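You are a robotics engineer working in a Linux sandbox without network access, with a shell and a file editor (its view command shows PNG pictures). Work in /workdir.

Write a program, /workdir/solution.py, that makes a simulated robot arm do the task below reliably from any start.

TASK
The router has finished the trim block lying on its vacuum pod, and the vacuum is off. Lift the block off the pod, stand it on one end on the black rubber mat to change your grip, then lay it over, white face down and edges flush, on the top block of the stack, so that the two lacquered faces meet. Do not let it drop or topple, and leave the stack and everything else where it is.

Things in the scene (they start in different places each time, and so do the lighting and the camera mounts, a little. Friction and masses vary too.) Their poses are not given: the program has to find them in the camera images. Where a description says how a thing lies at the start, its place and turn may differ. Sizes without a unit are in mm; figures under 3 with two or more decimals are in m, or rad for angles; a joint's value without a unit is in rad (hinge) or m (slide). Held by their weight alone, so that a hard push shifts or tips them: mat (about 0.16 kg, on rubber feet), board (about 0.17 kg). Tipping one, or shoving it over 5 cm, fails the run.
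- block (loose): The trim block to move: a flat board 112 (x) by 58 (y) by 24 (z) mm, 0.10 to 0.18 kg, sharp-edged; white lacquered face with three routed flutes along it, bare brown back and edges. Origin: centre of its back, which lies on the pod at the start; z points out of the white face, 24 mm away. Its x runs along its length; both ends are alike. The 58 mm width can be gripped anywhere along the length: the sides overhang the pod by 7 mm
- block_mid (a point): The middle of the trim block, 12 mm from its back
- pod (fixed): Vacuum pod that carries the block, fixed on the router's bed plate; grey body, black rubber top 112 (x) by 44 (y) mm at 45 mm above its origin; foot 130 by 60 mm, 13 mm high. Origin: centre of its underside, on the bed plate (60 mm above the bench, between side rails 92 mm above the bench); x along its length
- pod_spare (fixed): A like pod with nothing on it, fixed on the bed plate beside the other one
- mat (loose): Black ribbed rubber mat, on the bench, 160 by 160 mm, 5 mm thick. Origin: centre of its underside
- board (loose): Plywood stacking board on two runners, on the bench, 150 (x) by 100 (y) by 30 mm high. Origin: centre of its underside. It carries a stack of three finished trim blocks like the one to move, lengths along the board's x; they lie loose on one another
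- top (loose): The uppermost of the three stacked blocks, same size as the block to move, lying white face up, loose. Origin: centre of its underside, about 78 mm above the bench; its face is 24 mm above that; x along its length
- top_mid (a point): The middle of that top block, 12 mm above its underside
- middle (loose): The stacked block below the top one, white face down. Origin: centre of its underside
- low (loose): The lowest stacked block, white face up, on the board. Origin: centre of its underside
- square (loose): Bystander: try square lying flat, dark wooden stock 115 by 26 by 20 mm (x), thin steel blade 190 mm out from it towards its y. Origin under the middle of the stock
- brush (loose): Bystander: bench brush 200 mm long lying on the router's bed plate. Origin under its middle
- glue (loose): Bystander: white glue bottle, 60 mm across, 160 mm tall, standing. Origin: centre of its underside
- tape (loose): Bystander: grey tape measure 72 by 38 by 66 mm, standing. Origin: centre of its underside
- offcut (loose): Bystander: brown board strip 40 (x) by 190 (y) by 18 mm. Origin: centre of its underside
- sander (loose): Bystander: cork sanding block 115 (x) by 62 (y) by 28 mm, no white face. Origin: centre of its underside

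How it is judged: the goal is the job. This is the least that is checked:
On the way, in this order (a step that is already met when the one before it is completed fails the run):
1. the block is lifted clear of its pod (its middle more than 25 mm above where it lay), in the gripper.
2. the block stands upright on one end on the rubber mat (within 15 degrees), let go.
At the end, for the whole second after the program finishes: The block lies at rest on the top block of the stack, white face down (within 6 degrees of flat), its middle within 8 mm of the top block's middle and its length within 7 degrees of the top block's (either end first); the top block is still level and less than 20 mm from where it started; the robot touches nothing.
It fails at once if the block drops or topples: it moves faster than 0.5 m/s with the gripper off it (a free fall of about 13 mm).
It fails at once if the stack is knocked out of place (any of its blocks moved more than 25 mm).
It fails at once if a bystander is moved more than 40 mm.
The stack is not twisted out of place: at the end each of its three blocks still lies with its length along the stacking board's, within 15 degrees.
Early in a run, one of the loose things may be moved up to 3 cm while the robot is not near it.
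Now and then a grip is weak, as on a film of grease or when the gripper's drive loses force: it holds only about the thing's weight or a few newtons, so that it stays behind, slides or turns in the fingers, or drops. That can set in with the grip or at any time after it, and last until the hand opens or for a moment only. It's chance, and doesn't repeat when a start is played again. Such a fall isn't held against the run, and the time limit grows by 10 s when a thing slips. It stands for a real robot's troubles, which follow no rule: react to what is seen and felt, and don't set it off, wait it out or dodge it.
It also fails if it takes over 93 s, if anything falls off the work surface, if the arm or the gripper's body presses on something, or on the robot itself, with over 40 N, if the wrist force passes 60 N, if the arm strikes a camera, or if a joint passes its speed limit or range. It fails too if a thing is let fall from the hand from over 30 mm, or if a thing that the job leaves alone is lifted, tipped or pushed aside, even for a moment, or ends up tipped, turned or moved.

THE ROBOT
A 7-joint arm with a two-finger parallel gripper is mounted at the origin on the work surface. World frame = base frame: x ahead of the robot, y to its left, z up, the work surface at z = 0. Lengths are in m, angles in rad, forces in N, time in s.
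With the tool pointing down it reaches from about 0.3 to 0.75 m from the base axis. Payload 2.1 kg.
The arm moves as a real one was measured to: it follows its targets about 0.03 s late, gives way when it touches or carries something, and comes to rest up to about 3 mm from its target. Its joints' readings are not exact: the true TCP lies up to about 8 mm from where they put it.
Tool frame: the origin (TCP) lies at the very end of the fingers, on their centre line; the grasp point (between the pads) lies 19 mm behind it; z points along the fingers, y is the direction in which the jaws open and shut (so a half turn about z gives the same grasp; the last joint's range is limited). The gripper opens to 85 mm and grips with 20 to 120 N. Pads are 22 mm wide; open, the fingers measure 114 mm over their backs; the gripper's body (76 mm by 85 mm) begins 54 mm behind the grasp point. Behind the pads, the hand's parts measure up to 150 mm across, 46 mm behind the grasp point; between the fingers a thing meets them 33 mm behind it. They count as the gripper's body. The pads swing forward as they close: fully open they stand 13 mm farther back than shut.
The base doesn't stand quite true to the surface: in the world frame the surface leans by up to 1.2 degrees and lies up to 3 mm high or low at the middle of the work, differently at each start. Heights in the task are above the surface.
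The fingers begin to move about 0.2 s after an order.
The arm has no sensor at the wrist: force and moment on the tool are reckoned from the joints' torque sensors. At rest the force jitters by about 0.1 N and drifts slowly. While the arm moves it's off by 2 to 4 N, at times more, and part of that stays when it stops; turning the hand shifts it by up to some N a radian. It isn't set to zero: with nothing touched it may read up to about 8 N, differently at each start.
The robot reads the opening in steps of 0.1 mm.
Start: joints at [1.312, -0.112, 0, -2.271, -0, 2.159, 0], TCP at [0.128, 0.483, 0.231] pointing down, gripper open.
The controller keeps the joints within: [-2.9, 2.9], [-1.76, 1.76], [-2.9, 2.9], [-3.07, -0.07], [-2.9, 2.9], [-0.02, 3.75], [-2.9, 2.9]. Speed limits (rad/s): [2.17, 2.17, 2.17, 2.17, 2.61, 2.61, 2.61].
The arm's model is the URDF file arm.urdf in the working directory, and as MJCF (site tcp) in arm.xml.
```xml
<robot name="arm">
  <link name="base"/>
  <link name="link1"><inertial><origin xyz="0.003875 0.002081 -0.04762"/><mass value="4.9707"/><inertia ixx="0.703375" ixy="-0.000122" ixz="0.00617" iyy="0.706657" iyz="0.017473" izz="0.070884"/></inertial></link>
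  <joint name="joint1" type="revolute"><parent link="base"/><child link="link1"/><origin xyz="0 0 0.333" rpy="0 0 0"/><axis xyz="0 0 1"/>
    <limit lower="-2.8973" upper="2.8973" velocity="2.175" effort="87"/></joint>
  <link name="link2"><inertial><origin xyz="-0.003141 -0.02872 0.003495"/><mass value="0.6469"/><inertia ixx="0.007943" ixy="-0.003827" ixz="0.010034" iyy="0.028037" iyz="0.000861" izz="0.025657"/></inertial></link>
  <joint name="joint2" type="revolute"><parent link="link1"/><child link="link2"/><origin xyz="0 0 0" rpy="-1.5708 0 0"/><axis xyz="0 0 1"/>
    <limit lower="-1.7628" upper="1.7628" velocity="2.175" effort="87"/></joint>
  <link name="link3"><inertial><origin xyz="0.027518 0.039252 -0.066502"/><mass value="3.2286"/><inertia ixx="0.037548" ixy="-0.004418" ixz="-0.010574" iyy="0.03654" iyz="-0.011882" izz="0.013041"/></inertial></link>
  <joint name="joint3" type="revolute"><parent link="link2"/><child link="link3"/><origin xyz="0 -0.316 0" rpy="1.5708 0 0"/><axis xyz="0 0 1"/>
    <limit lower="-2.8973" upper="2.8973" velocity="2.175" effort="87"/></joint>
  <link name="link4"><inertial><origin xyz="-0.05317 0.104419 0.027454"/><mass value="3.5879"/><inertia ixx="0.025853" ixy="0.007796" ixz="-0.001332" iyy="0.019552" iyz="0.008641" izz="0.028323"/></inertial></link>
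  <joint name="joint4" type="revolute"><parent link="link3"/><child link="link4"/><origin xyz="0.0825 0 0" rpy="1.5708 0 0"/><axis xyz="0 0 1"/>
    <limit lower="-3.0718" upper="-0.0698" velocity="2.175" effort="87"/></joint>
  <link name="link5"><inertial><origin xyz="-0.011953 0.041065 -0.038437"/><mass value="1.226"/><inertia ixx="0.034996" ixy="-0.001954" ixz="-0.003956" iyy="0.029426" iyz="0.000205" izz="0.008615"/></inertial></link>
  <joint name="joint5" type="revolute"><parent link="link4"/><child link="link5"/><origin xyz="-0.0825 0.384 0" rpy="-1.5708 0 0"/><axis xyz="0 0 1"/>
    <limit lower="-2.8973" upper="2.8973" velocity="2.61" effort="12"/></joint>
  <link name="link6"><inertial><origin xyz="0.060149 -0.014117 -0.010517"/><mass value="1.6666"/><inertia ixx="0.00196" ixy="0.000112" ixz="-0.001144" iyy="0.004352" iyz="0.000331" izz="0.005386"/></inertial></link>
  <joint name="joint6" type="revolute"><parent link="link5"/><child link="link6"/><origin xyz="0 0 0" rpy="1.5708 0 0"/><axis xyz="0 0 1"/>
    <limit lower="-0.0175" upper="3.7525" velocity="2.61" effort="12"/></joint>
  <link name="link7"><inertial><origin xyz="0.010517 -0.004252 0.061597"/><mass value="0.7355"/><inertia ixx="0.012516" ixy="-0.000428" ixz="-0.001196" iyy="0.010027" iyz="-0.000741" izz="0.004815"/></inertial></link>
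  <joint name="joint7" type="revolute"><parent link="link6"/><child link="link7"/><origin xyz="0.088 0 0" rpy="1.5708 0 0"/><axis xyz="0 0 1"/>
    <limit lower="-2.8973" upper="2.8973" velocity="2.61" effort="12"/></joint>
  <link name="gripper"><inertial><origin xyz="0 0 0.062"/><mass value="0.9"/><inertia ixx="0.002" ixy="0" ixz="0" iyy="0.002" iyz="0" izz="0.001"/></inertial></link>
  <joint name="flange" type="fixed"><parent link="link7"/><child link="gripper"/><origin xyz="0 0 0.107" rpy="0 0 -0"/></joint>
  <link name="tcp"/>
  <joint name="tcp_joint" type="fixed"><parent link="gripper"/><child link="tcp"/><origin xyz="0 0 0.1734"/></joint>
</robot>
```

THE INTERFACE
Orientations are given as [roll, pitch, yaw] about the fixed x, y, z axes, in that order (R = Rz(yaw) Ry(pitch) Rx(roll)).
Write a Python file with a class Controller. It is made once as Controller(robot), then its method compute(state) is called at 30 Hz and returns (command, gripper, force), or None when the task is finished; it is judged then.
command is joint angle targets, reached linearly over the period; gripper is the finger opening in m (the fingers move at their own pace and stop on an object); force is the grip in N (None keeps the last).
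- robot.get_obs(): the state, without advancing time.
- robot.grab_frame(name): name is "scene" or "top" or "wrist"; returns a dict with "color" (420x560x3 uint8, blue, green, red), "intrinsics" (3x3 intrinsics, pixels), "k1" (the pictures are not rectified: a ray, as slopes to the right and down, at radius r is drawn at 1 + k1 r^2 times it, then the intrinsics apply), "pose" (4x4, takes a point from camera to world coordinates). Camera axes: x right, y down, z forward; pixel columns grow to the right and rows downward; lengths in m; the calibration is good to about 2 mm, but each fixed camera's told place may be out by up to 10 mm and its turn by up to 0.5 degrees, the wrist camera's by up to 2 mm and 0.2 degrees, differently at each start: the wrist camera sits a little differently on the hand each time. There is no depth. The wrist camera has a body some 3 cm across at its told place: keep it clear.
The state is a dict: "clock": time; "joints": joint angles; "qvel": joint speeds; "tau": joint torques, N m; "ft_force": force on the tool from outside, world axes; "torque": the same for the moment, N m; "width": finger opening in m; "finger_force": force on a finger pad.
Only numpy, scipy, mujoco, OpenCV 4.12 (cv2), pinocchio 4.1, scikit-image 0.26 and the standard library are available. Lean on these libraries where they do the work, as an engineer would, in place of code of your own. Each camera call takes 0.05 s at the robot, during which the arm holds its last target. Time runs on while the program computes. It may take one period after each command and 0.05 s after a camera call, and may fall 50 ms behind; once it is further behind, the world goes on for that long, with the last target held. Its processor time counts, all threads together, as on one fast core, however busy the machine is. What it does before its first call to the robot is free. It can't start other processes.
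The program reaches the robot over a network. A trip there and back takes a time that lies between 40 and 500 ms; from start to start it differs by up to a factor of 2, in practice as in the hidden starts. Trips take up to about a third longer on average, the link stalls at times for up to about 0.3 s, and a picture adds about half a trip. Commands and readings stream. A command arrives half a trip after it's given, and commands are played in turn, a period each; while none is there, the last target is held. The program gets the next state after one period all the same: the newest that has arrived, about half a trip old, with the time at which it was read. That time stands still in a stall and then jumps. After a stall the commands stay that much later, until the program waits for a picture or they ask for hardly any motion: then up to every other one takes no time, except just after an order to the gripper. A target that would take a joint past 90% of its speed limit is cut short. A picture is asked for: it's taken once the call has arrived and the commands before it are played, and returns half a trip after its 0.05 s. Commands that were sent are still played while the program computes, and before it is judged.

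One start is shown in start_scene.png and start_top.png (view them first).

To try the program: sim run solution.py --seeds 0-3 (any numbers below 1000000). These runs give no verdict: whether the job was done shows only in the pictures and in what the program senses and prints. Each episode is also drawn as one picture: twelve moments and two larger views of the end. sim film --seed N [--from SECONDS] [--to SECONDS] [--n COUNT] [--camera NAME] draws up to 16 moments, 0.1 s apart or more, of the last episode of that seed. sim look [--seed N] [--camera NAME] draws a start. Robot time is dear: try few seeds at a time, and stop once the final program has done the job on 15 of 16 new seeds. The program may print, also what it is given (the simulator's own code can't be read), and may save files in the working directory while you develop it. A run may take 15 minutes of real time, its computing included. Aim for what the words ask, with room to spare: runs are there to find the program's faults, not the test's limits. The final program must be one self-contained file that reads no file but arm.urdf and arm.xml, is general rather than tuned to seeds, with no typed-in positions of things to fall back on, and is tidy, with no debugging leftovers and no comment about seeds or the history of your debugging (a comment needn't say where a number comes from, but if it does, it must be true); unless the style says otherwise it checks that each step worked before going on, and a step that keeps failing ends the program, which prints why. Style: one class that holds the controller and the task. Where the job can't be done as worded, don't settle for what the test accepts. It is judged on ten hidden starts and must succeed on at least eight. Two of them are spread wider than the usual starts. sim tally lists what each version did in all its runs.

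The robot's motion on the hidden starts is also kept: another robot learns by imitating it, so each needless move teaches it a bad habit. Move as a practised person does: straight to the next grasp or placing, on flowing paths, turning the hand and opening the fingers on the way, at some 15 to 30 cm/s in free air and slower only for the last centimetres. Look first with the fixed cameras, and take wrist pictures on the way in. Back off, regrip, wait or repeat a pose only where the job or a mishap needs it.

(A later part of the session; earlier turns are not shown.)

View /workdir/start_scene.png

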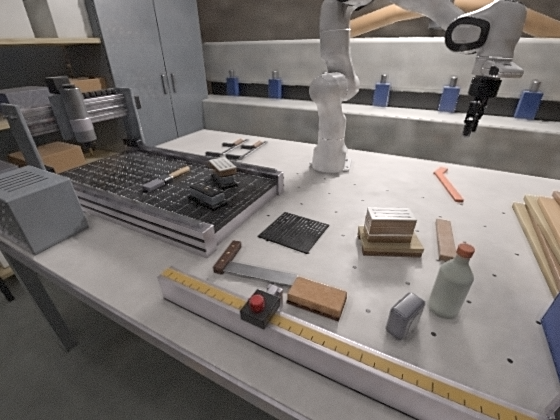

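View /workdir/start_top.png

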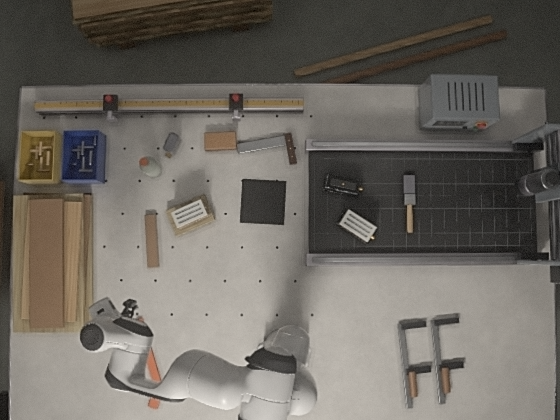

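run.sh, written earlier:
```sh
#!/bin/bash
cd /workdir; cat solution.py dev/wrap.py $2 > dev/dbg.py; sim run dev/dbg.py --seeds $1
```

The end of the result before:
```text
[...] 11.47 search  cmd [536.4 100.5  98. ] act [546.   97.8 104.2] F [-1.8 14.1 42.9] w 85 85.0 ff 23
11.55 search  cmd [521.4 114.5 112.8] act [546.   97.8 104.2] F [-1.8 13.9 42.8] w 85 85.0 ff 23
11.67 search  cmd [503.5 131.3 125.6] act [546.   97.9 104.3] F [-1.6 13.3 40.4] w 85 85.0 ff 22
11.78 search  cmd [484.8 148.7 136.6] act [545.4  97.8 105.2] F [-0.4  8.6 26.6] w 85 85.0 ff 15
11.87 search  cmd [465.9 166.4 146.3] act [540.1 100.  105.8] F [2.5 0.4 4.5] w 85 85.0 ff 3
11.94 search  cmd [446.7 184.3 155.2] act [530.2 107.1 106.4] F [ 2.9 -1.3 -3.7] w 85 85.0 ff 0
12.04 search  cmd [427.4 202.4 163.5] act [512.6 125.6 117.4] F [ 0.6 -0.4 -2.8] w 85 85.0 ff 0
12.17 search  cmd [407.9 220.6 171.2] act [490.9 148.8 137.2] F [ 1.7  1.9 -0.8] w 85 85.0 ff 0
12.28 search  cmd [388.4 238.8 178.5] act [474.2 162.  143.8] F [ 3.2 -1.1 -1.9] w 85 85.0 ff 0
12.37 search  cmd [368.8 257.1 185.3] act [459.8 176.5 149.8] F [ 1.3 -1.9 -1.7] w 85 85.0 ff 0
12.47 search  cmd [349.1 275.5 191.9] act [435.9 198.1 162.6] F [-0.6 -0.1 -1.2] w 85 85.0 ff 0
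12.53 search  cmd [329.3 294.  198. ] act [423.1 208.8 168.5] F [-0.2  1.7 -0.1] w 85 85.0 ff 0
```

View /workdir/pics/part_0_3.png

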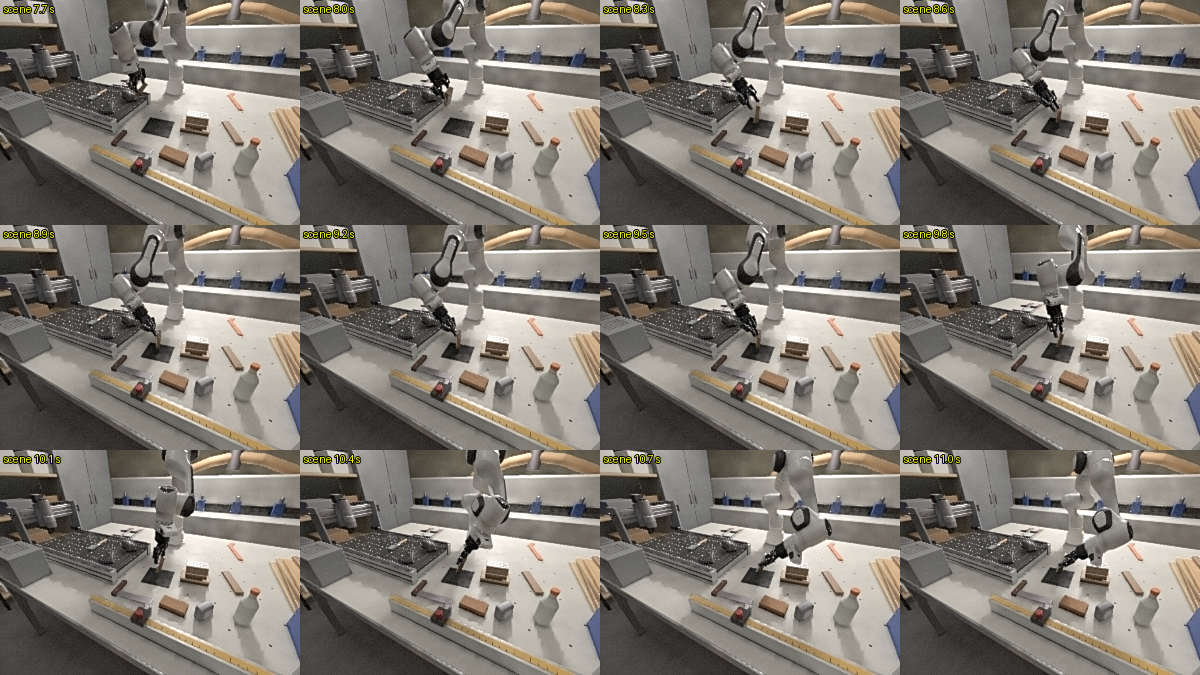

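```bash
cd /workdir; PYTHONPATH=dev python - <<'E'
from ed import *
import ed
rep("STANDOFF, SWING_STANDOFF, MAT_HOVER, STACK_HOVER = 0.070, 0.028, 0.035, 0.060",
"""# How far short of a grasp the wrist picture is taken: as a rule, after the swing over the
# standing block, and when the block has slipped and may lie otherwise than it did.
STANDOFF, SWING_STANDOFF, WARY_STANDOFF = 0.070, 0.028, 0.130
HOVER = 0.060  # how far above its support the held block is measured
MAT_LEEWAY = 0.035  # how far from the mat's middle the block may stand""")
rep("RAIL_WIDTH, BOTTLE_RADIUS = 0.045, 0.030","RAIL_WIDTH = 0.045\nBOTTLE_TIERS = ((0.130, 0.032), (BOTTLE_TOP, 0.020))  # height and radius")
rep("GOOD_FIT, FAIR_FIT = 0.65, 0.45","SURE_FIT, GOOD_FIT, FAIR_FIT = 0.8, 0.65, 0.45")
between("def locate_widening","class Controller",'''def locate_widening(view, model, searches, enough=GOOD_FIT, pivot=None, screens=()):
    """Try searches (guess, ranges) until one fits well enough; the best pose, or None if all are poor."""
    best, to_beat = None, FAIR_FIT
    for guess, ranges in searches:
        seen, quality = locate(view, model, guess, ranges, pivot, screens)
        if quality > to_beat:
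            best, to_beat = seen, quality + 0.03
        if quality > enough and np.abs(seen - guess)[:3, 3].max() < ranges[:3].max():
            break
    return best


''')
between("    def task(self)","    def grip(self",'''    def task(self):
        self.home = self.target = np.array(self.state["joints"])
        block = self.survey()
        for attempt in range(MAX_TRIES):
            if block is None:
                block = yield from self.search()
            grasp, to_stack = self.choose_grasp(block)
            expected, block = block, (yield from self.approach(block, grasp, rough=attempt == 0))
            if block is None:
                print("The block is not where it was expected.")
                continue
            if attempt == 0:
                self.correct_overview((block - expected)[:3, 3])
            if np.linalg.norm(rotation_between(expected, block)) > np.radians(35):
                continue
            self.stood |= self.stands_on_mat(block)
            if not (yield from self.grip(block, grasp, look_round=attempt == 0)):
                print("The grip did not take.")
                continue
            block = yield from (self.lay_on_stack(block) if to_stack else self.stand_on_mat(block))
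            if block is not None and self.lies_on_stack(block):
                print("The block lies face down on the stack.")
                return
        raise RuntimeError(f"the block is not on the stack after {MAX_TRIES} tries")

    def approach(self, block, grasp, rough):
        """Bring the open hand to just short of a grasp; return the block as seen from there."""
        goal, tool = block @ grasp, self.tool()
        gap = np.linalg.norm((goal - tool)[:3, 3])
        if self.wary:
            yield from self.travel(self.reach(backed_off(goal, WARY_STANDOFF)), lift=0.05, avoid=block)
        elif gap < 0.04 and goal[:3, 1] @ tool[:3, 1] > 0.95:
            ready = backed_off(goal, SWING_STANDOFF)
            bow = 0.012 * np.linalg.norm(rotation_between(tool, goal)) * UP
            if not (yield from self.slide(ready, bow, final=self.reach(ready), stop=self.bump_watch())):
                return None
        else:
            if gap < STANDOFF:
                yield from self.slide(moved(backed_off(tool, STANDOFF), 0.02 * UP))
            yield from self.travel(self.reach(backed_off(goal, STANDOFF)), avoid=block)
        self.wary = False
        near = spread((32, 32, 8), (2, 2, 4)) if rough else spread((15, 15, 8), (2, 2, 5))
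        wide = spread((50, 50, 8), (3, 3, 15))
        turned_over = block @ pose(rotation=turn("x", np.pi))
        return locate_widening(self.look(), self.block_edges,
                               [(block, near), (block, wide), (turned_over, near)], enough=SURE_FIT)

''')
rep("def apply(transform",'''def backed_off(tool, distance):
    return moved(tool, -distance * tool[:3, 2])


def apply(transform''')
between("    def stand_on_mat","    def put_down",'''    def stand_on_mat(self, source):
        """Carry the block to the mat and leave it standing; return its pose if that is known."""
        _, goal = self.choose_stand(self.held, self.target)
        if not (yield from self.carry(goal, apex=0 if self.stood else self.pod[2, 3] + 0.06)):
            return self.after_loss(source)
        for tries_left in (2, 1, 0):
            view = self.look()
            block = self.measure_held(view)
            if block is None:
                return self.after_loss(goal)
            self.mat = self.measure_support(view, self.mat_edges, self.mat, block)
            spot = np.clip(apply(np.linalg.inv(self.mat), goal[:3, 3])[:2], -MAT_LEEWAY, MAT_LEEWAY)
            goal = pose(apply(self.mat, np.r_[spot, MAT[2] + BLOCK[0]]), goal[:3, :3])
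            if not tries_left or (yield from self.in_line(block, goal)):
                return (yield from self.put_down(goal))

    def lay_on_stack(self, source):
        """Carry the block to the stack and lay it there; return its pose if that is known."""
        _, goal = self.choose_lay(self.held, self.target)
        if not (yield from self.carry(goal)):
            return self.after_loss(source)
        flush, gripped = np.linalg.inv(self.top) @ goal, self.held
        for tries_left in (2, 1, 0):
            view = self.look()
            block = self.measure_held(view)
            if block is None:
                block = self.after_loss(goal)
                break
            if np.linalg.norm(rotation_between(gripped, self.held)) > np.radians(8) and not self.can_lay(goal):
                print("The block has turned in the hand; it goes back to the mat for a new grip.")
                return (yield from self.stand_on_mat(None))
            self.top = self.measure_support(view, self.block_edges, self.top, block)
            goal = self.top @ flush
            if not tries_left or (yield from self.in_line(block, goal)):
                block = yield from self.put_down(goal)
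                break
        if block is None:
            return None
        yield from self.slide(moved(backed_off(self.tool(), 0.04), 0.02 * UP))
        return locate_widening(self.look(), self.block_edges, [(block, spread((8, 8, 3), (2, 2, 5))),
                                                               (block, spread((30, 30, 3), (2, 2, 25)))])

    def carry(self, goal, apex=0.0):
        """Lift the held block and take it over its goal; return whether it is still in the hand."""
        if goal is None:
            raise RuntimeError("there is no way to put the block down with this grip")
        joints = self.reach(moved(goal, HOVER * UP) @ np.linalg.inv(self.held))
        return (yield from self.travel(joints, lift=0.06, apex=apex, stop=self.hand_is_empty))

    def in_line(self, block, goal):
        """Whether the block can go straight down to its goal. If not, line it up above that."""
        if (np.linalg.norm(rotation_between(block, goal)) < np.radians(12)
                and np.linalg.norm((goal - block)[:2, 3]) < 0.045):
            return True
        yield from self.slide(moved(goal, HOVER * UP) @ np.linalg.inv(self.held))
        return False

''')
between("        # Feel for the support","    def descend",'''        if not (yield from self.feel_for_support(free_force)):
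            lower = self.measure_held(self.look())
            if lower is not None and lower[2, 3] < block[2, 3] - 0.006:
                raise RuntimeError("the block meets nothing where its support was seen")
        yield from self.release()
        return block

    def feel_for_support(self, free_force):
        """Creep on down until the support pushes back; return whether it does."""
        for tick in range(60):
            if self.state["ft_force"][2] > free_force + TOUCH_FORCE:
                return True
            if self.state["finger_force"] < WEAK_FORCE:
                break
            if 3 < tick < 45:
                self.target = self.solve(moved(self.tool(), -0.0002 * UP), self.target)[0]
            yield
        return False

''')
between('''        self.opening, self.held = OPEN, None
        if resting is not None''',"    def search",'''        self.opening, self.held = OPEN, None
        self.wary = resting is not None and np.linalg.norm(lost_at - resting[:3, 3]) < 0.09
        return resting if self.wary else None

''')
rep('''        yield from self.travel(self.home, lift=0.08)
''','''        self.wary = False
        yield from self.travel(self.home, lift=0.1)
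''')
rep("        self.stood = False ","        self.wary = False            # whether the block has slipped since it was last seen\n        self.stood = False ")
rep('''        self.map_obstacles()
        return block

''','''        self.pod = moved(block, -BLOCK[2] * UP)
        self.map_obstacles()
        return block

    def correct_overview(self, error):
        """Shift all that was found from overhead by the error that the wrist camera has shown."""
        self.bias = np.clip(error, -0.025, 0.025) * (1, 1, 0)
        self.pod, self.mat, self.top, self.bottle = (
            moved(thing, self.bias) for thing in (self.pod, self.mat, self.top, self.bottle))

''')
rep('''                    best, best_quality = block, quality
            if best_quality > GOOD_FIT + 0.1:
''','''                    best, best_quality = block, quality
                if best_quality > 0.93:
                    break
            if best_quality > SURE_FIT:
''')
between("        searches = (spread((5, 3, 5)","        if block is None:\n            raise",'''        widths = (spread((5, 3, 5), (1, 5, 1)), spread((15, 3, 15), (2, 25, 2)), spread((30, 3, 30), (2, 80, 2)))
        block = locate_widening(view, self.block_edges, [(view.tool @ self.held, each) for each in widths],
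                                pivot=view.tool @ pose((0, 0, -0.013)))
''')
between("    @staticmethod\n    def measure_support","    # ---- Planning",'''    @staticmethod
    def measure_support(view, model, guess, block):
        """The pose of the mat or of the top block, seen past the held block."""
        widths = (spread((32, 32, 10), (1.5, 1.5, 4)), spread((60, 60, 12), (1.5, 1.5, 12)))
        seen = locate_widening(view, model, [(guess, each) for each in widths], screens=[(block, BLOCK + 0.002)])
        if seen is None:
            raise RuntimeError("the place to put the block is not to be made out")
        return seen

''')
rep('''                  (STACK_TOP, footprint(top, BLOCK + 0.003)),
                  (BOTTLE_TOP, footprint(bottle, np.full(2, BOTTLE_RADIUS)))]
''','''                  (STACK_TOP, footprint(top, BLOCK + 0.003))]
        from_bottle = np.linalg.norm(PLAN_POINTS - bottle[:2, 3], axis=2)
        layers += [(height, from_bottle < radius) for height, radius in BOTTLE_TIERS]
''')
rep("floor < height < BOTTLE_TOP","floor < height <= POD_TOP")
rep('''                if rank > 0 and best[0] < 9:
                    break
                cost, joints = self.effort(self.target, block @ grasp)
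''','''                if rank > 0 and best[0] < 10:
                    break
                standoff = WARY_STANDOFF if self.wary else STANDOFF
                cost, joints = self.effort(self.target, backed_off(block @ grasp, standoff))
                more, joints = self.effort(joints, block @ grasp)
                cost += more
''')
rep("def travel(self, final, lift=0.0, avoid=None, stop=None):","def travel(self, final, lift=0.0, apex=0.0, avoid=None, stop=None):")
rep('''"""Arc through free air to the given joints, turning on the way and as low as is safe."""''',
'''"""Arc through free air to the given joints, turning on the way and as low as is safe.

        With a lift the arc starts straight up; it passes no lower than the apex at its highest.
        """''')
rep('''            length = np.r_[0, np.cumsum''','''            if points[:, 2].max() < apex:
                continue
            length = np.r_[0, np.cumsum''')
rep("np.arange(0, 0.25, 0.03)","np.arange(0, 0.25, 0.02)")
save()
E
cat >> dev/wrap.py <<'E'
def _rs(s):
    a = [x[:2, 3].copy() for x in (s.mat, s.top, s.bottle)]; _Base.resurvey(s)
    print('   resurvey', *[(x[:2, 3] - y) * 1000 for x, y in zip((s.mat, s.top, s.bottle), a)], 'bias', s.bias * 1000)
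Controller.resurvey = _rs
E
sed -i 's/def carry(s, \*a):/def carry(s, *a, **k):/; s/super().carry(\*a)/super().carry(*a, **k)/' dev/inj.py
python dev/top_test.py | cut -c1-14,75-200; dev/run.sh 4-7
```

```text
6 0.29 0.18 [ 5.6 [ 0.01  0.72 -0.2  -1.56 -0.72  1.85 -0.9 ] [-0.37  0.33  0.08 -2.26  0.81  2.17 -2.47] 0.042
7 0.30 0.15 [ 7 [-0.11  0.69 -0.19 -1.59 -0.69  1.81 -0.85] [ 0.19  0.49  0.18 -1.99  0.63  2.07 -2.41] 0.06
8 0.25 0.17 [ 5 [-0.04  0.36 -0.08 -2.11 -0.78  1.88 -0.64] [ 0.11  0.62  0.21 -1.77  0.53  1.97 -2.37] 0.053
9 0.18 0.11 [ 7 [-0.1   0.26 -0.05 -2.28 -0.88  1.97 -0.63] [-0.26  0.38  0.12 -2.19  1.02  2.35 -2.29] 0.043
10 0.27 0.15 [.8 [-0.01  0.65 -0.15 -1.63 -0.56  1.65 -0.67] [-0.22  0.8   0.18 -1.43  0.31  1.67 -2.54] 0.044
11 0.20 0.11 [.7 [-0.09  0.48 -0.1  -1.9  -0.55  1.69 -0.55] [ 0.26  0.5   0.19 -1.99  0.66  2.11 -2.37] 0.078
12 0.18 0.10 [ 5.9 [-0.09  0.46 -0.11 -1.95 -0.67  1.79 -0.64] [-0.27  0.21  0.01 -2.45  1.06  2.32 -2.46] 0.029
13 0.17 0.12 [ 5.6 [-0.04  0.69 -0.21 -1.63 -0.84  2.03 -0.99] [-0.4   0.44  0.13 -2.08  0.75  2.14 -2.39] 0.042
14 0.25 0.09 [.2 [ 0.1   0.65 -0.17 -1.65 -0.7   1.8  -0.81] [-0.17  0.36  0.1  -2.24  1.27  2.53 -2.23] 0.042
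15 0.20 0.12 [.2 [-0.04  0.22 -0.03 -2.34 -1.03  2.07 -0.67] [-0.33  0.53  0.17 -1.95  0.76  2.18 -2.28] 0.039
16 0.18 0.11 [ 5.6 [ 0.07  0.61 -0.17 -1.74 -0.78  1.9  -0.84] [-0.32  0.25  0.04 -2.38  1.02  2.3  -2.43] 0.042
17 0.23 0.17 [.2 [ 0.01  0.46 -0.09 -1.94 -0.55  1.7  -0.53] [-0.33  0.41  0.12 -2.13  0.8   2.19 -2.38] 0.022
18 0.31 0.12 [.4 [-0.61  0.36  0.05 -2.15  1.32  2.32  0.85] [ 0.51  0.42 -0.11 -2.1  -0.69  2.09  2.46] 0.04
19 0.29 0.09 [.8 [-0.48  0.36  0.06 -2.15  1.47  2.44  0.88] [-0.18  0.4   0.14 -2.17  1.07  2.41 -2.25] 0.036
20 0.30 0.16 [ 5.1 [-0.07  0.37 -0.1  -2.1  -0.87  1.96 -0.7 ] [ 0.07  0.89  0.26 -1.33  0.51  1.96 -2.1 ] 0.073
21 0.28 0.15 [.5 [-0.17  0.39 -0.11 -2.07 -0.79  1.9  -0.67] [-0.3   0.32  0.08 -2.28  0.86  2.21 -2.45] 0.042
22 0.30 0.21 [.5 [ 0.01  0.4  -0.11 -2.07 -0.96  2.04 -0.77] [-0.23  0.56  0.18 -1.89  0.65  2.08 -2.33] 0.064
23 0.30 0.20 [ [ 0.01  0.79 -0.19 -1.42 -0.61  1.69 -0.84] [ 0.27  0.48  0.19 -2.02  0.68  2.11 -2.38] 0.078
seed 4: ran (21.28 s, 0.47 s of it while the program computed)
  peaks (forces smoothed over 0.04 s; joint_speed as a share of its limit): {'wrist_N': 7.07, 'joint_speed': 0.68}
  printed:
    log 9c099c
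    0.00 approach
       slow 0.52 in approach
       fit block q=0.98 d=[ 13.4 -11.7   3.1] r=[0.6 0.  1.8] at [ 523.4 -223.7  120.1] 91ms
    4.66 grip
       resurvey [0. 0.] [0. 0.] [0. 0.] bias [ 13.4 -11.7   0. ]
    5.94 carry
       fit block q=0.93 d=[-0.3  1.8 -0.7] r=[ 1.4  1.2 -0. ] at [596.   74.2 114.8] 58ms
       fit mat q=1.00 d=[16.5 -2.3  0. ] r=[-0.  -0.3 -0.3] at [614.9  47.    2.5] 60ms
    8.55 put_down
    8.55 descend
       fit block q=0.92 d=[ 0.1 -0.1  0.1] r=[0.2 0.1 0. ] at [595.8  74.3  62.7] 56ms
    10.41 release q=[-0.18, 0.82, 0.16, -1.4, 0.31, 1.69, -2.52] gap=46
    10.93 approach
       fit block q=0.83 d=[-3.3  2.2  0.5] r=[0.  0.6 0.6] at [592.5  76.6  63.2] 48ms
    13.16 grip
    14.20 carry
       WEAK True 14.50 14.2 w=0.0577
       WEAK False 14.75 90.8 w=0.0561
       fit block q=0.47 d=[-2.   2.6  2. ] r=[-0.5 -0.7  0.1] at [550.6 362.9 170. ] 40ms
       fit block q=0.66 d=[-7.3 11.9 -1.4] r=[ 0.  -0.3  0.6] at [545.4 372.2 166.6] 40ms
       fit block q=0.87 d=[-0.2  6.5  2. ] r=[ 0.2  0.  -1.5] at [553.2 367.8  92. ] 67ms
    16.62 put_down
    16.62 descend
       fit block q=0.74 d=[-0.1  0.3  0. ] r=[ 0.2  0.2 -0. ] at [552.3 368.3 116.3] 44ms
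    18.45 release q=[0.17, 0.66, 0.21, -1.6, 0.61, 1.99, -2.12] gap=19
       fit block q=0.86 d=[ 0.6  1.4 -1.7] r=[-0.1 -0.3 -0.2] at [552.9 369.7 114.6] 52ms
    The block lies face down on the stack.
seed 5: ran (22.39 s, 0.39 s of it while the program computed)
  peaks (forces smoothed over 0.04 s; joint_speed as a share of its limit): {'wrist_N': 5.5, 'joint_speed': 0.62}
  printed:
    log 6b20a8
    0.00 approach
       slow 0.53 in approach
       fit block q=0.99 d=[ 7.2 -4.4 -5.6] r=[ 1.2 -1.   0.4] at [ 415.2 -234.4  111.4] 104ms
    4.63 grip
       resurvey [-24.  12.] [0. 3.] [0. 0.] bias [ 7.2 -4.4 -0. ]
    6.01 carry
       fit block q=0.94 d=[ 0.5  0.1 -1.3] r=[-0.2 -0.2 -0. ] at [398.3 337.1 114.9] 48ms
       fit mat q=0.97 d=[3.5 5.5 3.4] r=[ 0.4 -0.4  0.7] at [400.7 344.1   5.9] 52ms
    9.18 put_down
    9.18 descend
       fit block q=1.00 d=[0.  0.1 2. ] r=[-0.5 -0.5  0. ] at [396.4 338.4  65.4] 52ms
    11.03 release q=[0.31, 0.42, 0.14, -2.1, 0.72, 2.11, -2.43] gap=72
    11.57 approach
       fit block q=0.88 d=[-5.5  1.2  0.9] r=[1.9 0.4 0.9] at [390.9 339.6  66.3] 54ms
    13.70 grip
    14.78 carry
       fit block q=0.86 d=[ 0.6 -0.2  1. ] r=[1.8 0.1 0.1] at [455.5  95.2 173.1] 52ms
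       fit block q=0.85 d=[ 1.1 -3.1 -0.4] r=[ 0.4 -0.3  1. ] at [458.4  95.5  89.6] 76ms
    17.30 put_down
    17.30 descend
       fit block q=0.73 d=[ 0.2 -0.3 -0.7] r=[ 0.3 -0.  -0. ] at [458.9  94.6 113.9] 44ms
       fit block q=0.73 d=[-0.1  0.  -0. ] r=[ 0.1 -0.1  0.1] at [458.8  94.6 113.8] 52ms
    19.58 release q=[-0.05, 0.14, -0.03, -2.39, 0.85, 2.18, -2.39] gap=13
       fit block q=0.82 d=[ 0.6 -0.2  0. ] r=[0.4 0.2 0.1] at [459.5  94.4 113.9] 44ms
    The block lies face down on the stack.
seed 6: ran (20.91 s, 0.54 s of it while the program computed)
  peaks (forces smoothed over 0.04 s; joint_speed as a share of its limit): {'wrist_N': 9.02, 'joint_speed': 0.64}
  printed:
    log 2642df
    0.00 approach
       slow 0.47 in approach
       fit block q=0.99 d=[7.9 4.8 3. ] r=[ 0.7 -0.  -0.9] at [ 454.9 -267.2  120. ] 114ms
    4.53 grip
       resurvey [0. 0.] [0. 0.] [3. 0.] bias [7.9 4.8 0. ]
    5.81 carry
       fit block q=0.83 d=[ 0.4 -0.3 -1.4] r=[-0.6  0.1 -0. ] at [478.2   2.2 115.8] 60ms
       fit mat q=0.98 d=[ 21.8 -10.6   3.6] r=[-0.4 -0.2 -0.9] at [527.8 -31.8   6.1] 64ms
    8.06 put_down
    8.06 descend
       fit block q=0.90 d=[-0.1  0.   0.1] r=[-0.1  0.1 -0. ] at [490.8   2.9  65.8] 56ms
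    9.93 release q=[-0.25, 0.25, -0.01, -2.38, 1.05, 2.29, -2.43] gap=30
    10.41 approach
       fit block q=0.65 d=[ 0.   8.9 -1. ] r=[ 1.5 -0.1  0.6] at [490.8  11.8  64.8] 44ms
       fit block q=0.68 d=[-0.   8.9 -1. ] r=[ 1.5 -0.1  0.6] at [490.8  11.8  64.8] 167ms
       fit block q=0.45 d=[ 0.   8.8 -4.1] r=[0.9 0.3 0.4] at [490.8  11.7  61.7] 47ms
    12.65 grip
       slow 0.28 in grip
    13.80 carry
       fit block q=0.71 d=[ 0.2  0.9 -1. ] r=[-0.2 -0.3  0. ] at [559.4 390.7 169.2] 48ms
       fit block q=0.78 d=[ 3.6 -1.6  4.8] r=[ 0.  -0.5  0.5] at [563.5 388.2  94.8] 71ms
    16.36 put_down
    16.36 descend
       fit block q=0.74 d=[-0.2  0.3  0.1] r=[ 0.5  0.3 -0. ] at [562.6 388.5 119.8] 48ms
    18.23 release q=[0.21, 0.77, 0.23, -1.41, 0.53, 1.88, -2.13] gap=21
       fit block q=0.70 d=[ 1.4 -0.5 -0.6] r=[0.4 0.5 0.3] at [564.  388.  119.2] 60ms
    The block lies face down on the stack.
seed 7: ran (20.54 s, 0.35 s of it while the program computed)
  peaks (forces smoothed over 0.04 s; joint_speed as a share of its limit): {'wrist_N': 10.03, 'joint_speed': 0.7}
  printed:
    log c6c84b
    0.00 approach
       slow 0.48 in approach
       fit block q=1.00 d=[ 2.2 -1.5 -1.8] r=[ 1.6 -0.4  1.5] at [ 617.2 -297.5  115.2] 68ms
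    4.80 grip
       resurvey [0. 0.] [0. 0.] [3. 3.] bias [ 2.2 -1.5 -0. ]
    6.03 carry
       fit block q=0.92 d=[ 1.5 -0.3 -2. ] r=[-0.6  0.1 -0.1] at [548.1  13.9 115. ] 60ms
       fit mat q=1.00 d=[-13.8 -10.8  -0.3] r=[ 0.2 -0.5 -1.4] at [534.4   3.7   2.2] 68ms
    8.22 put_down
    8.22 descend
       fit block q=0.93 d=[ 0.  -0.3  0.2] r=[ 0.3  0.1 -0. ] at [547.7  14.6  64.1] 51ms
    10.04 release q=[-0.33, 0.44, 0.1, -2.07, 0.8, 2.15, -2.38] gap=42
    10.53 approach
       fit block q=0.96 d=[-3.1  6.7 -0.9] r=[ 1.1 -0.8  0.7] at [544.5  21.2  63.2] 44ms
    12.70 grip
    13.77 carry
       fit block q=0.81 d=[ 2.   0.3 -1.6] r=[ 0.8 -0.2  0.1] at [482.1 278.8 169.8] 48ms
       fit block q=0.81 d=[ 2.  -1.3  6.4] r=[ 0.2 -0.3  0.4] at [484.2 277.2  96.4] 60ms
    16.03 put_down
    16.03 descend
       fit block q=0.78 d=[ 0.1  0.3 -0.3] r=[ 0.2 -0.1  0. ] at [484.8 278.6 121.2] 48ms
    17.81 release q=[0.36, 0.15, 0.01, -2.39, 1.27, 2.54, -2.12] gap=22
       fit block q=0.73 d=[ 0.1 -1.8 -0.4] r=[ 0.8 -0.3  0.5] at [484.9 276.8 120.8] 53ms
    The block lies face down on the stack.
seed 4 drawn, picture: /workdir/pics/film_11_4.png
seed 5 drawn, picture: /workdir/pics/film_11_5.png
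seed 6 drawn, picture: /workdir/pics/film_11_6.png
seed 7 drawn, picture: /workdir/pics/film_11_7.png
4 run
```

```bash
cd /workdir; python dev/show.py 9c099c:5:6:9 6b20a8:7:9 2642df:4:8:10 c6c84b:8; python dev/trace.py 6b20a8 17.9 19.7 3; python -c "
import cv2,numpy as np
cv2.imwrite('m2.png',np.vstack([cv2.imread(f'pics/film_11_{s}.png')[675:] for s in (4,5,6,7)]))"
```

View /workdir/m1.png

View /workdir/m2.png

```text
block 0.47->0.47 d [-2.   2.6  2. ] [-0.5 -0.7  0.1] vs old [0. 0. 0.] 61ms
block 0.66->0.66 d [-7.3 11.9 -1.4] [ 0.  -0.3  0.6] vs old [0. 0. 0.] 49ms
block 0.86->0.86 d [ 0.6  1.4 -1.7] [-0.1 -0.3 -0.2] vs old [0. 0. 0.] 46ms
block 0.73->0.73 d [ 0.2 -0.3 -0.7] [ 0.3 -0.  -0. ] vs old [0. 0. 0.] 46ms
block 0.82->0.82 d [ 0.6 -0.2  0. ] [0.4 0.2 0.1] vs old [0. 0. 0.] 52ms
block 0.65->0.65 d [ 0.   8.9 -1. ] [ 1.5 -0.1  0.6] vs old [0. 0. 0.] 49ms
block 0.78->0.78 d [ 3.6 -1.6  4.8] [ 0.  -0.5  0.5] vs old [0. 0. 0.] 65ms
block 0.70->0.70 d [ 1.4 -0.5 -0.6] [0.4 0.5 0.3] vs old [0. 0. 0.] 46ms
block 0.73->0.73 d [ 0.1 -1.8 -0.4] [ 0.8 -0.3  0.5] vs old [0. 0. 0.] 51ms
17.97 descend cmd [458.7  96.  120. ] act [456.5  94.6 141.7] F [ 0.6 -7.1 -3. ] w 0 57.4 ff 27
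18.06 descend cmd [458.8  96.1 117.6] act [456.4  94.7 126.2] F [ 0.4 -8.6 -4.4] w 0 57.4 ff 27
18.17 descend cmd [458.9  96.5 115.8] act [457.   94.8 119.5] F [-0.2 -9.3 -3. ] w 0 57.3 ff 29
18.27 descend cmd [458.9  96.8 114. ] act [457.6  94.9 119.3] F [-0.2 -9.3 -1.6] w 0 57.3 ff 29
18.37 descend cmd [458.9  97.2 112.3] act [457.6  95.  117.9] F [-0.4 -8.8 -1.1] w 0 57.3 ff 29
18.44 descend cmd [458.9  97.5 110.6] act [457.5  95.2 115.9] F [-0.5 -8.9  0.8] w 0 57.3 ff 29
18.56 descend cmd [458.9  97.5 109.3] act [457.8  95.8 115.3] F [-0.5 -9.3  2.6] w 0 57.3 ff 30
18.67 descend cmd [458.9  97.5 108.6] act [458.   96.1 114.6] F [-0.9 -9.6  3.4] w 0 57.3 ff 31
18.76 descend cmd [458.9  97.5 108.5] act [458.   96.2 112.8] F [-0.3 -9.9  3.5] w 0 57.3 ff 34
19.62 release cmd [458.9  97.5 108.5] act [458.1  96.3 110.3] F [-0.5 -9.3  3. ] w 85 57.4 ff 29
19.70 release cmd [458.9  97.5 108.5] act [458.1  96.3 110.3] F [-0.3 -9.6  3. ] w 85 57.4 ff 29
```

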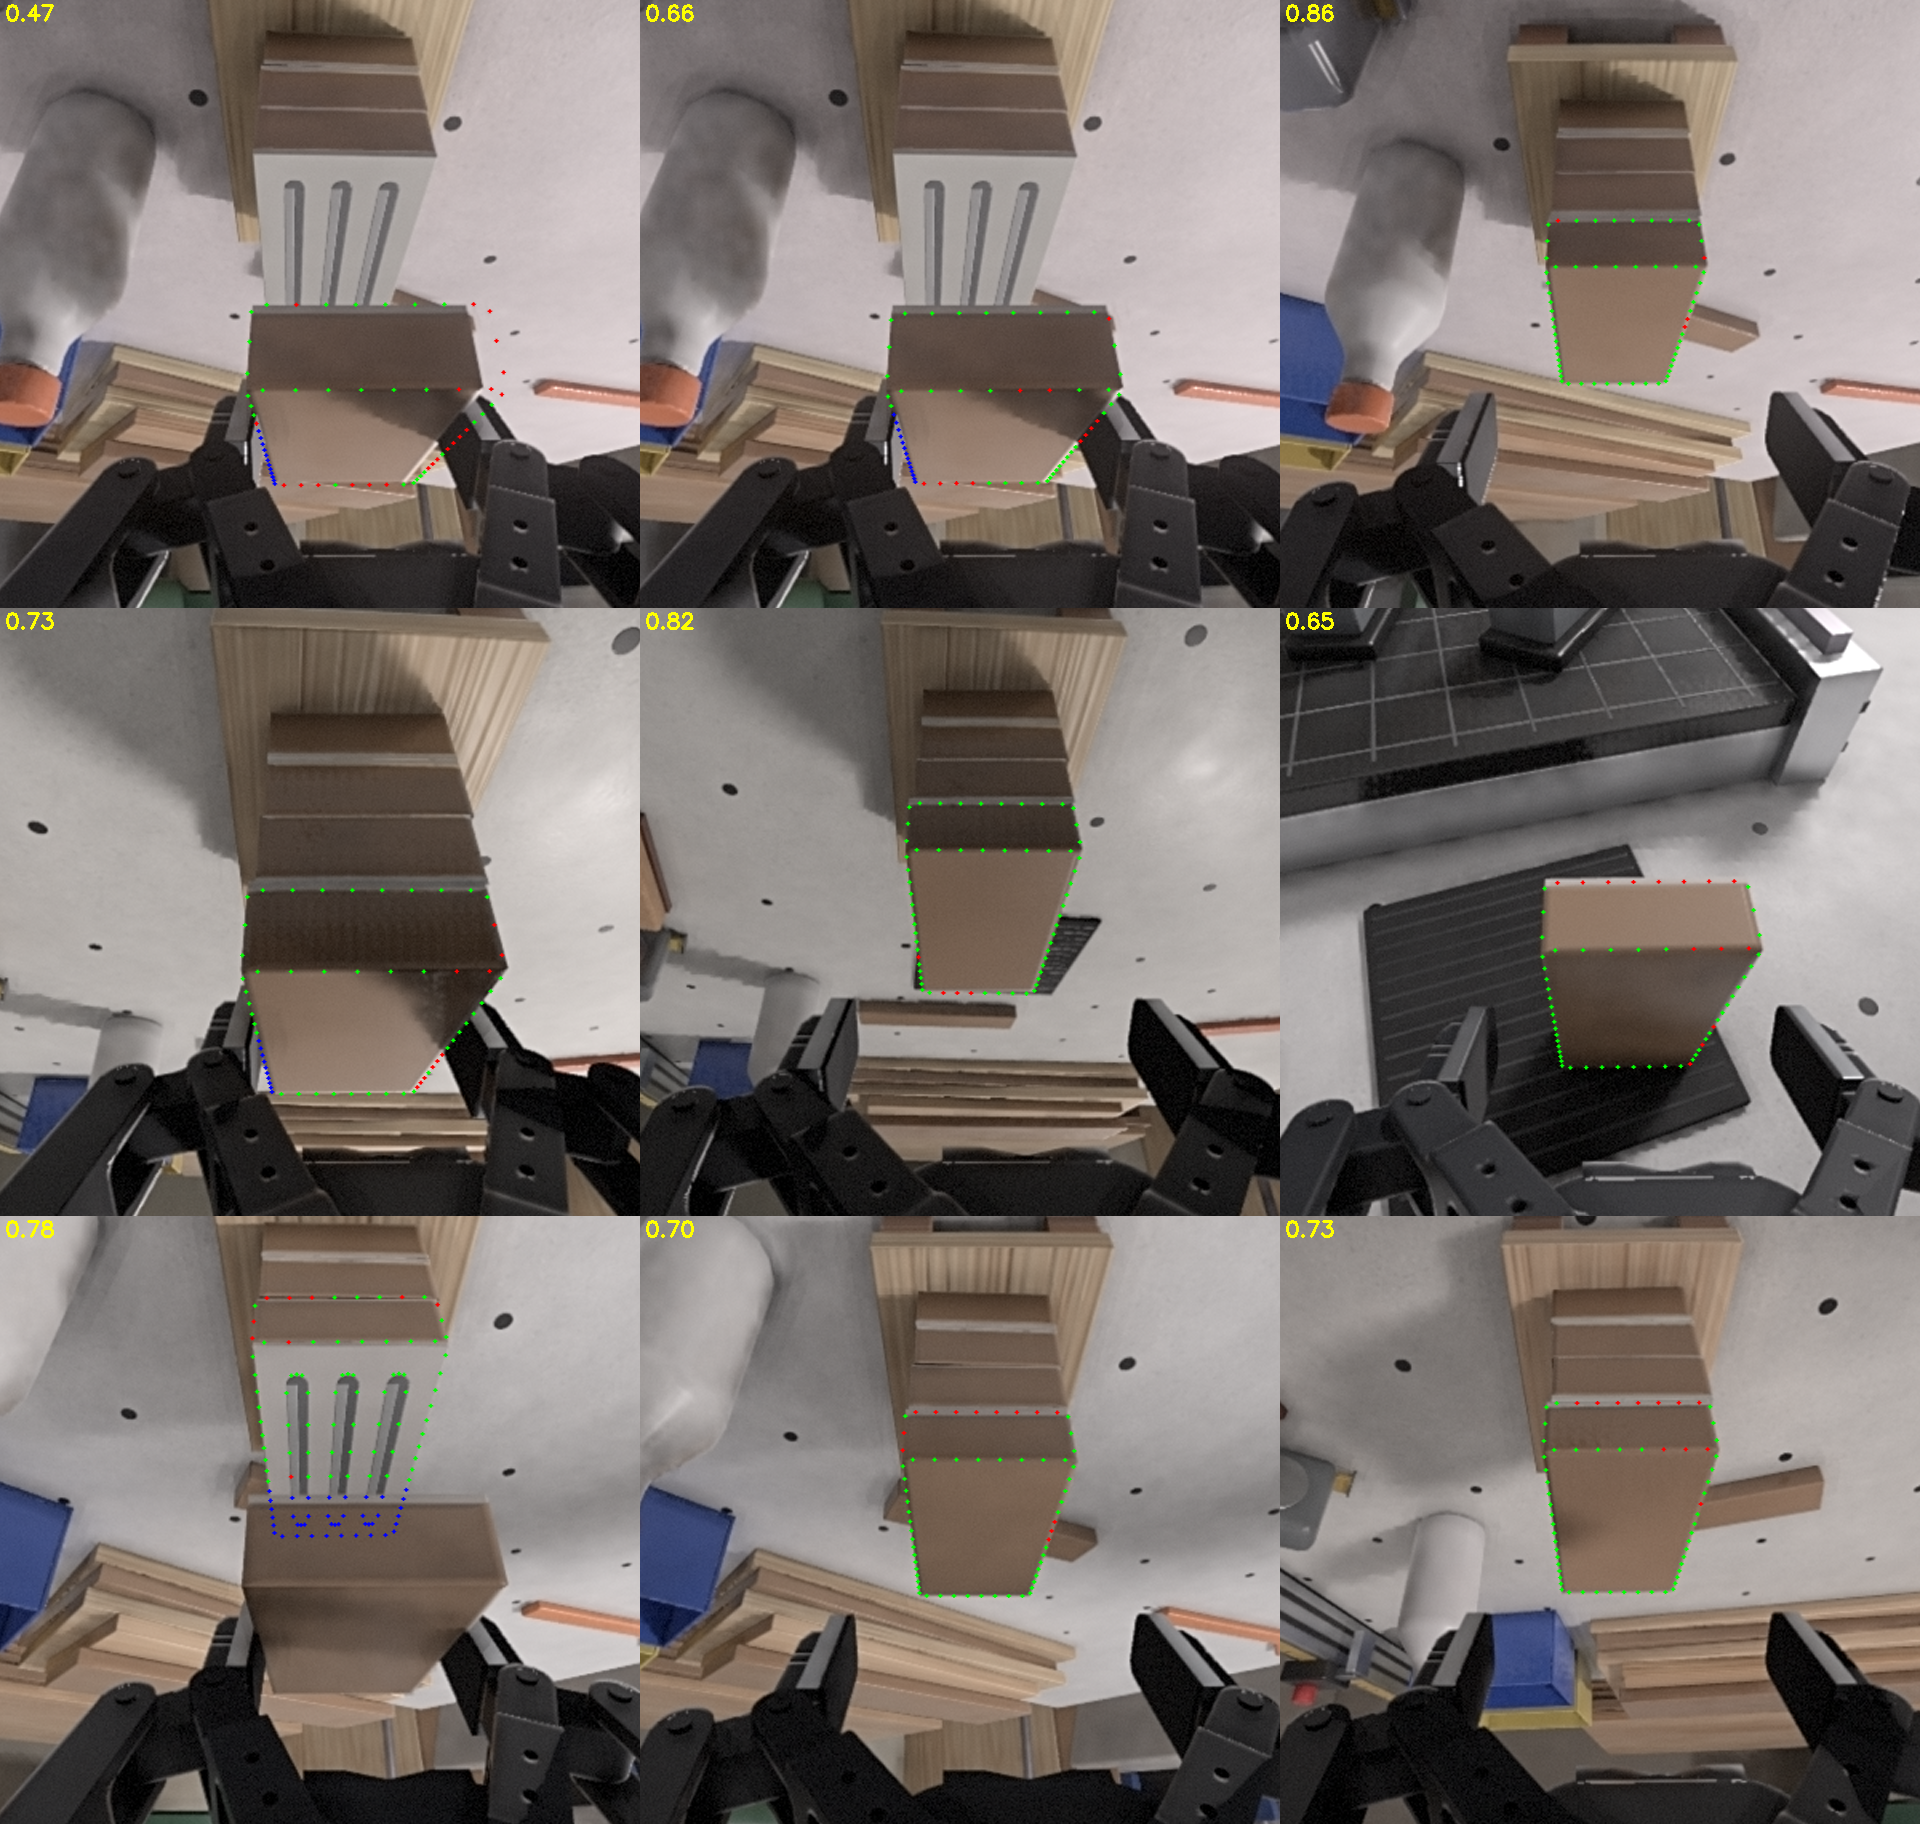

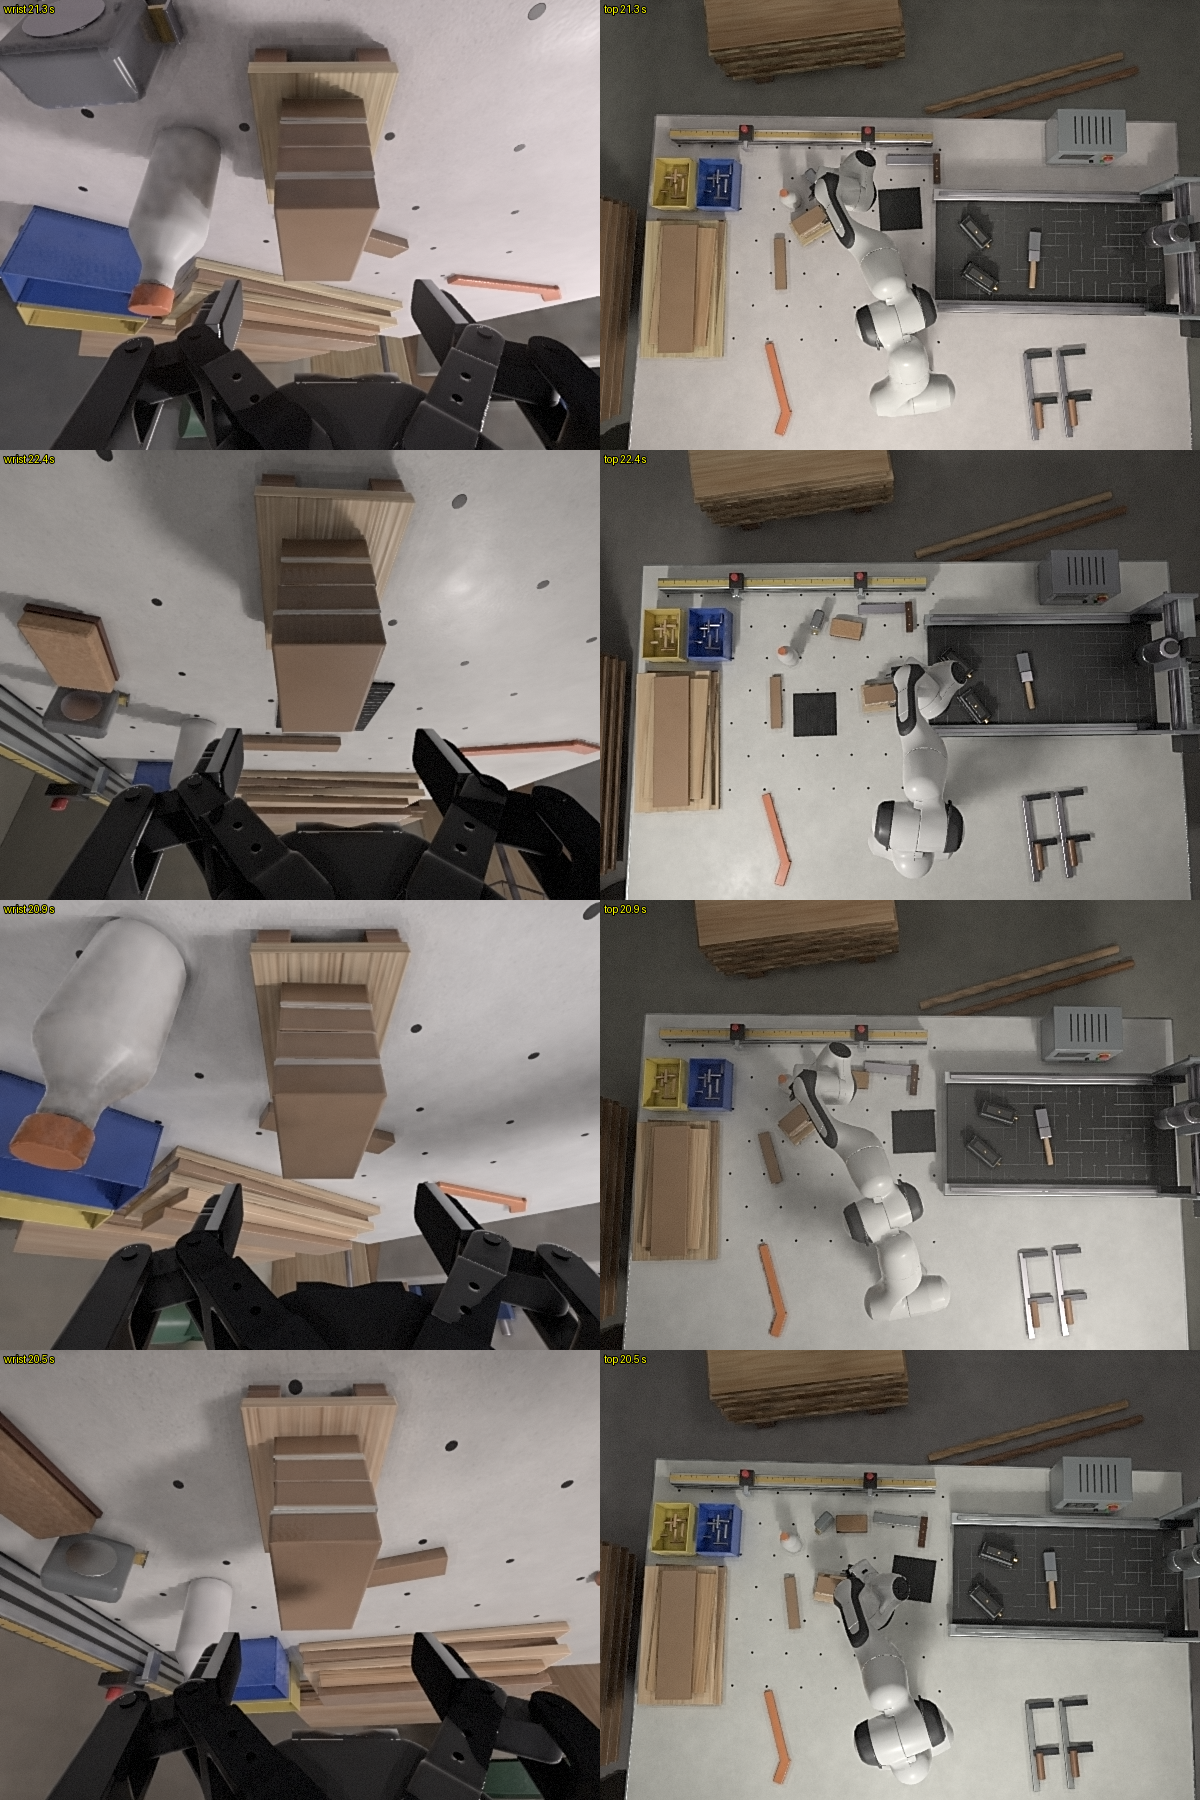

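```bash
cd /workdir; cat > dev/tune.py <<'E'
import sys; sys.path.insert(0,'.'); sys.path.insert(0,'dev')
from show import *
import glob
c=Controller(None); Fs=[]
for k in ('96ae89','259c01','91afc8','9c099c','6b20a8','2642df','c6c84b'):
    for F in pickle.load(open(f'dev/logs/{k}.pkl','rb'))['fits']:
        if F['name']=='block' and F['q']>.6: Fs.append((F,mkview(c,F['frame'],F['vscreens'])))
base=c.block_edges
back=[(F,v) for F,v in Fs if apply(np.linalg.inv(F['T']),F['frame']['pose'][:3,3])[2]<0]
print(len(Fs),len(back))
for inset,cre,lac in [(0,0,0),(.3,.3,0),(.5,.5,0),(.3,.8,0),(.5,1,0),(.3,.8,.3),(.3,.8,-.3),(0,.8,0),(.7,.7,0)]:
    m=base.copy(); sil=(m.kind==BROWN)&(m.beyond==-1); cr=m.beyond==1; l=(m.kind==BROWN)&(m.beyond==0)
    m.point[sil]-=(m.face+m.out)[sil]*inset/1000; m.point[cr]-=(m.face+m.out)[cr]*cre/1000; m.point[l]-=UP*lac/1000
    r=[locate(v,m,F['T'],spread((3,3,3),(2,2,2)),None,F['screens']) for F,v in back]
    q=np.array([x[1] for x in r]); d=np.array([apply(np.linalg.inv(F['T']),x[0][:3,3])*[np.sign(apply(np.linalg.inv(F['T']),F['frame']['pose'][:3,3])[0]),1,1] for x,(F,v) in zip(r,back)])
    print(inset,cre,lac,f'{q.mean():.3f} {q.min():.3f}',d.mean(0)*1000)
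E
python dev/tune.py
```

```text
61 32
0 0 0 0.801 0.680 [-0.1 -0.1  0. ]
0.3 0.3 0 0.780 0.659 [ 0.7 -0.1 -0.6]
0.5 0.5 0 0.769 0.632 [ 1.1 -0.1 -0.9]
0.3 0.8 0 0.799 0.674 [ 0.9 -0.1 -0.7]
0.5 1 0 0.789 0.650 [ 1.3 -0.2 -1. ]
0.3 0.8 0.3 0.817 0.651 [ 1.2 -0.2 -0.7]
0.3 0.8 -0.3 0.781 0.650 [ 0.5 -0.1 -0.6]
0 0.8 0 0.819 0.695 [ 0.2 -0.1 -0.1]
0.7 0.7 0 0.751 0.553 [ 1.3 -0.2 -1.2]
```

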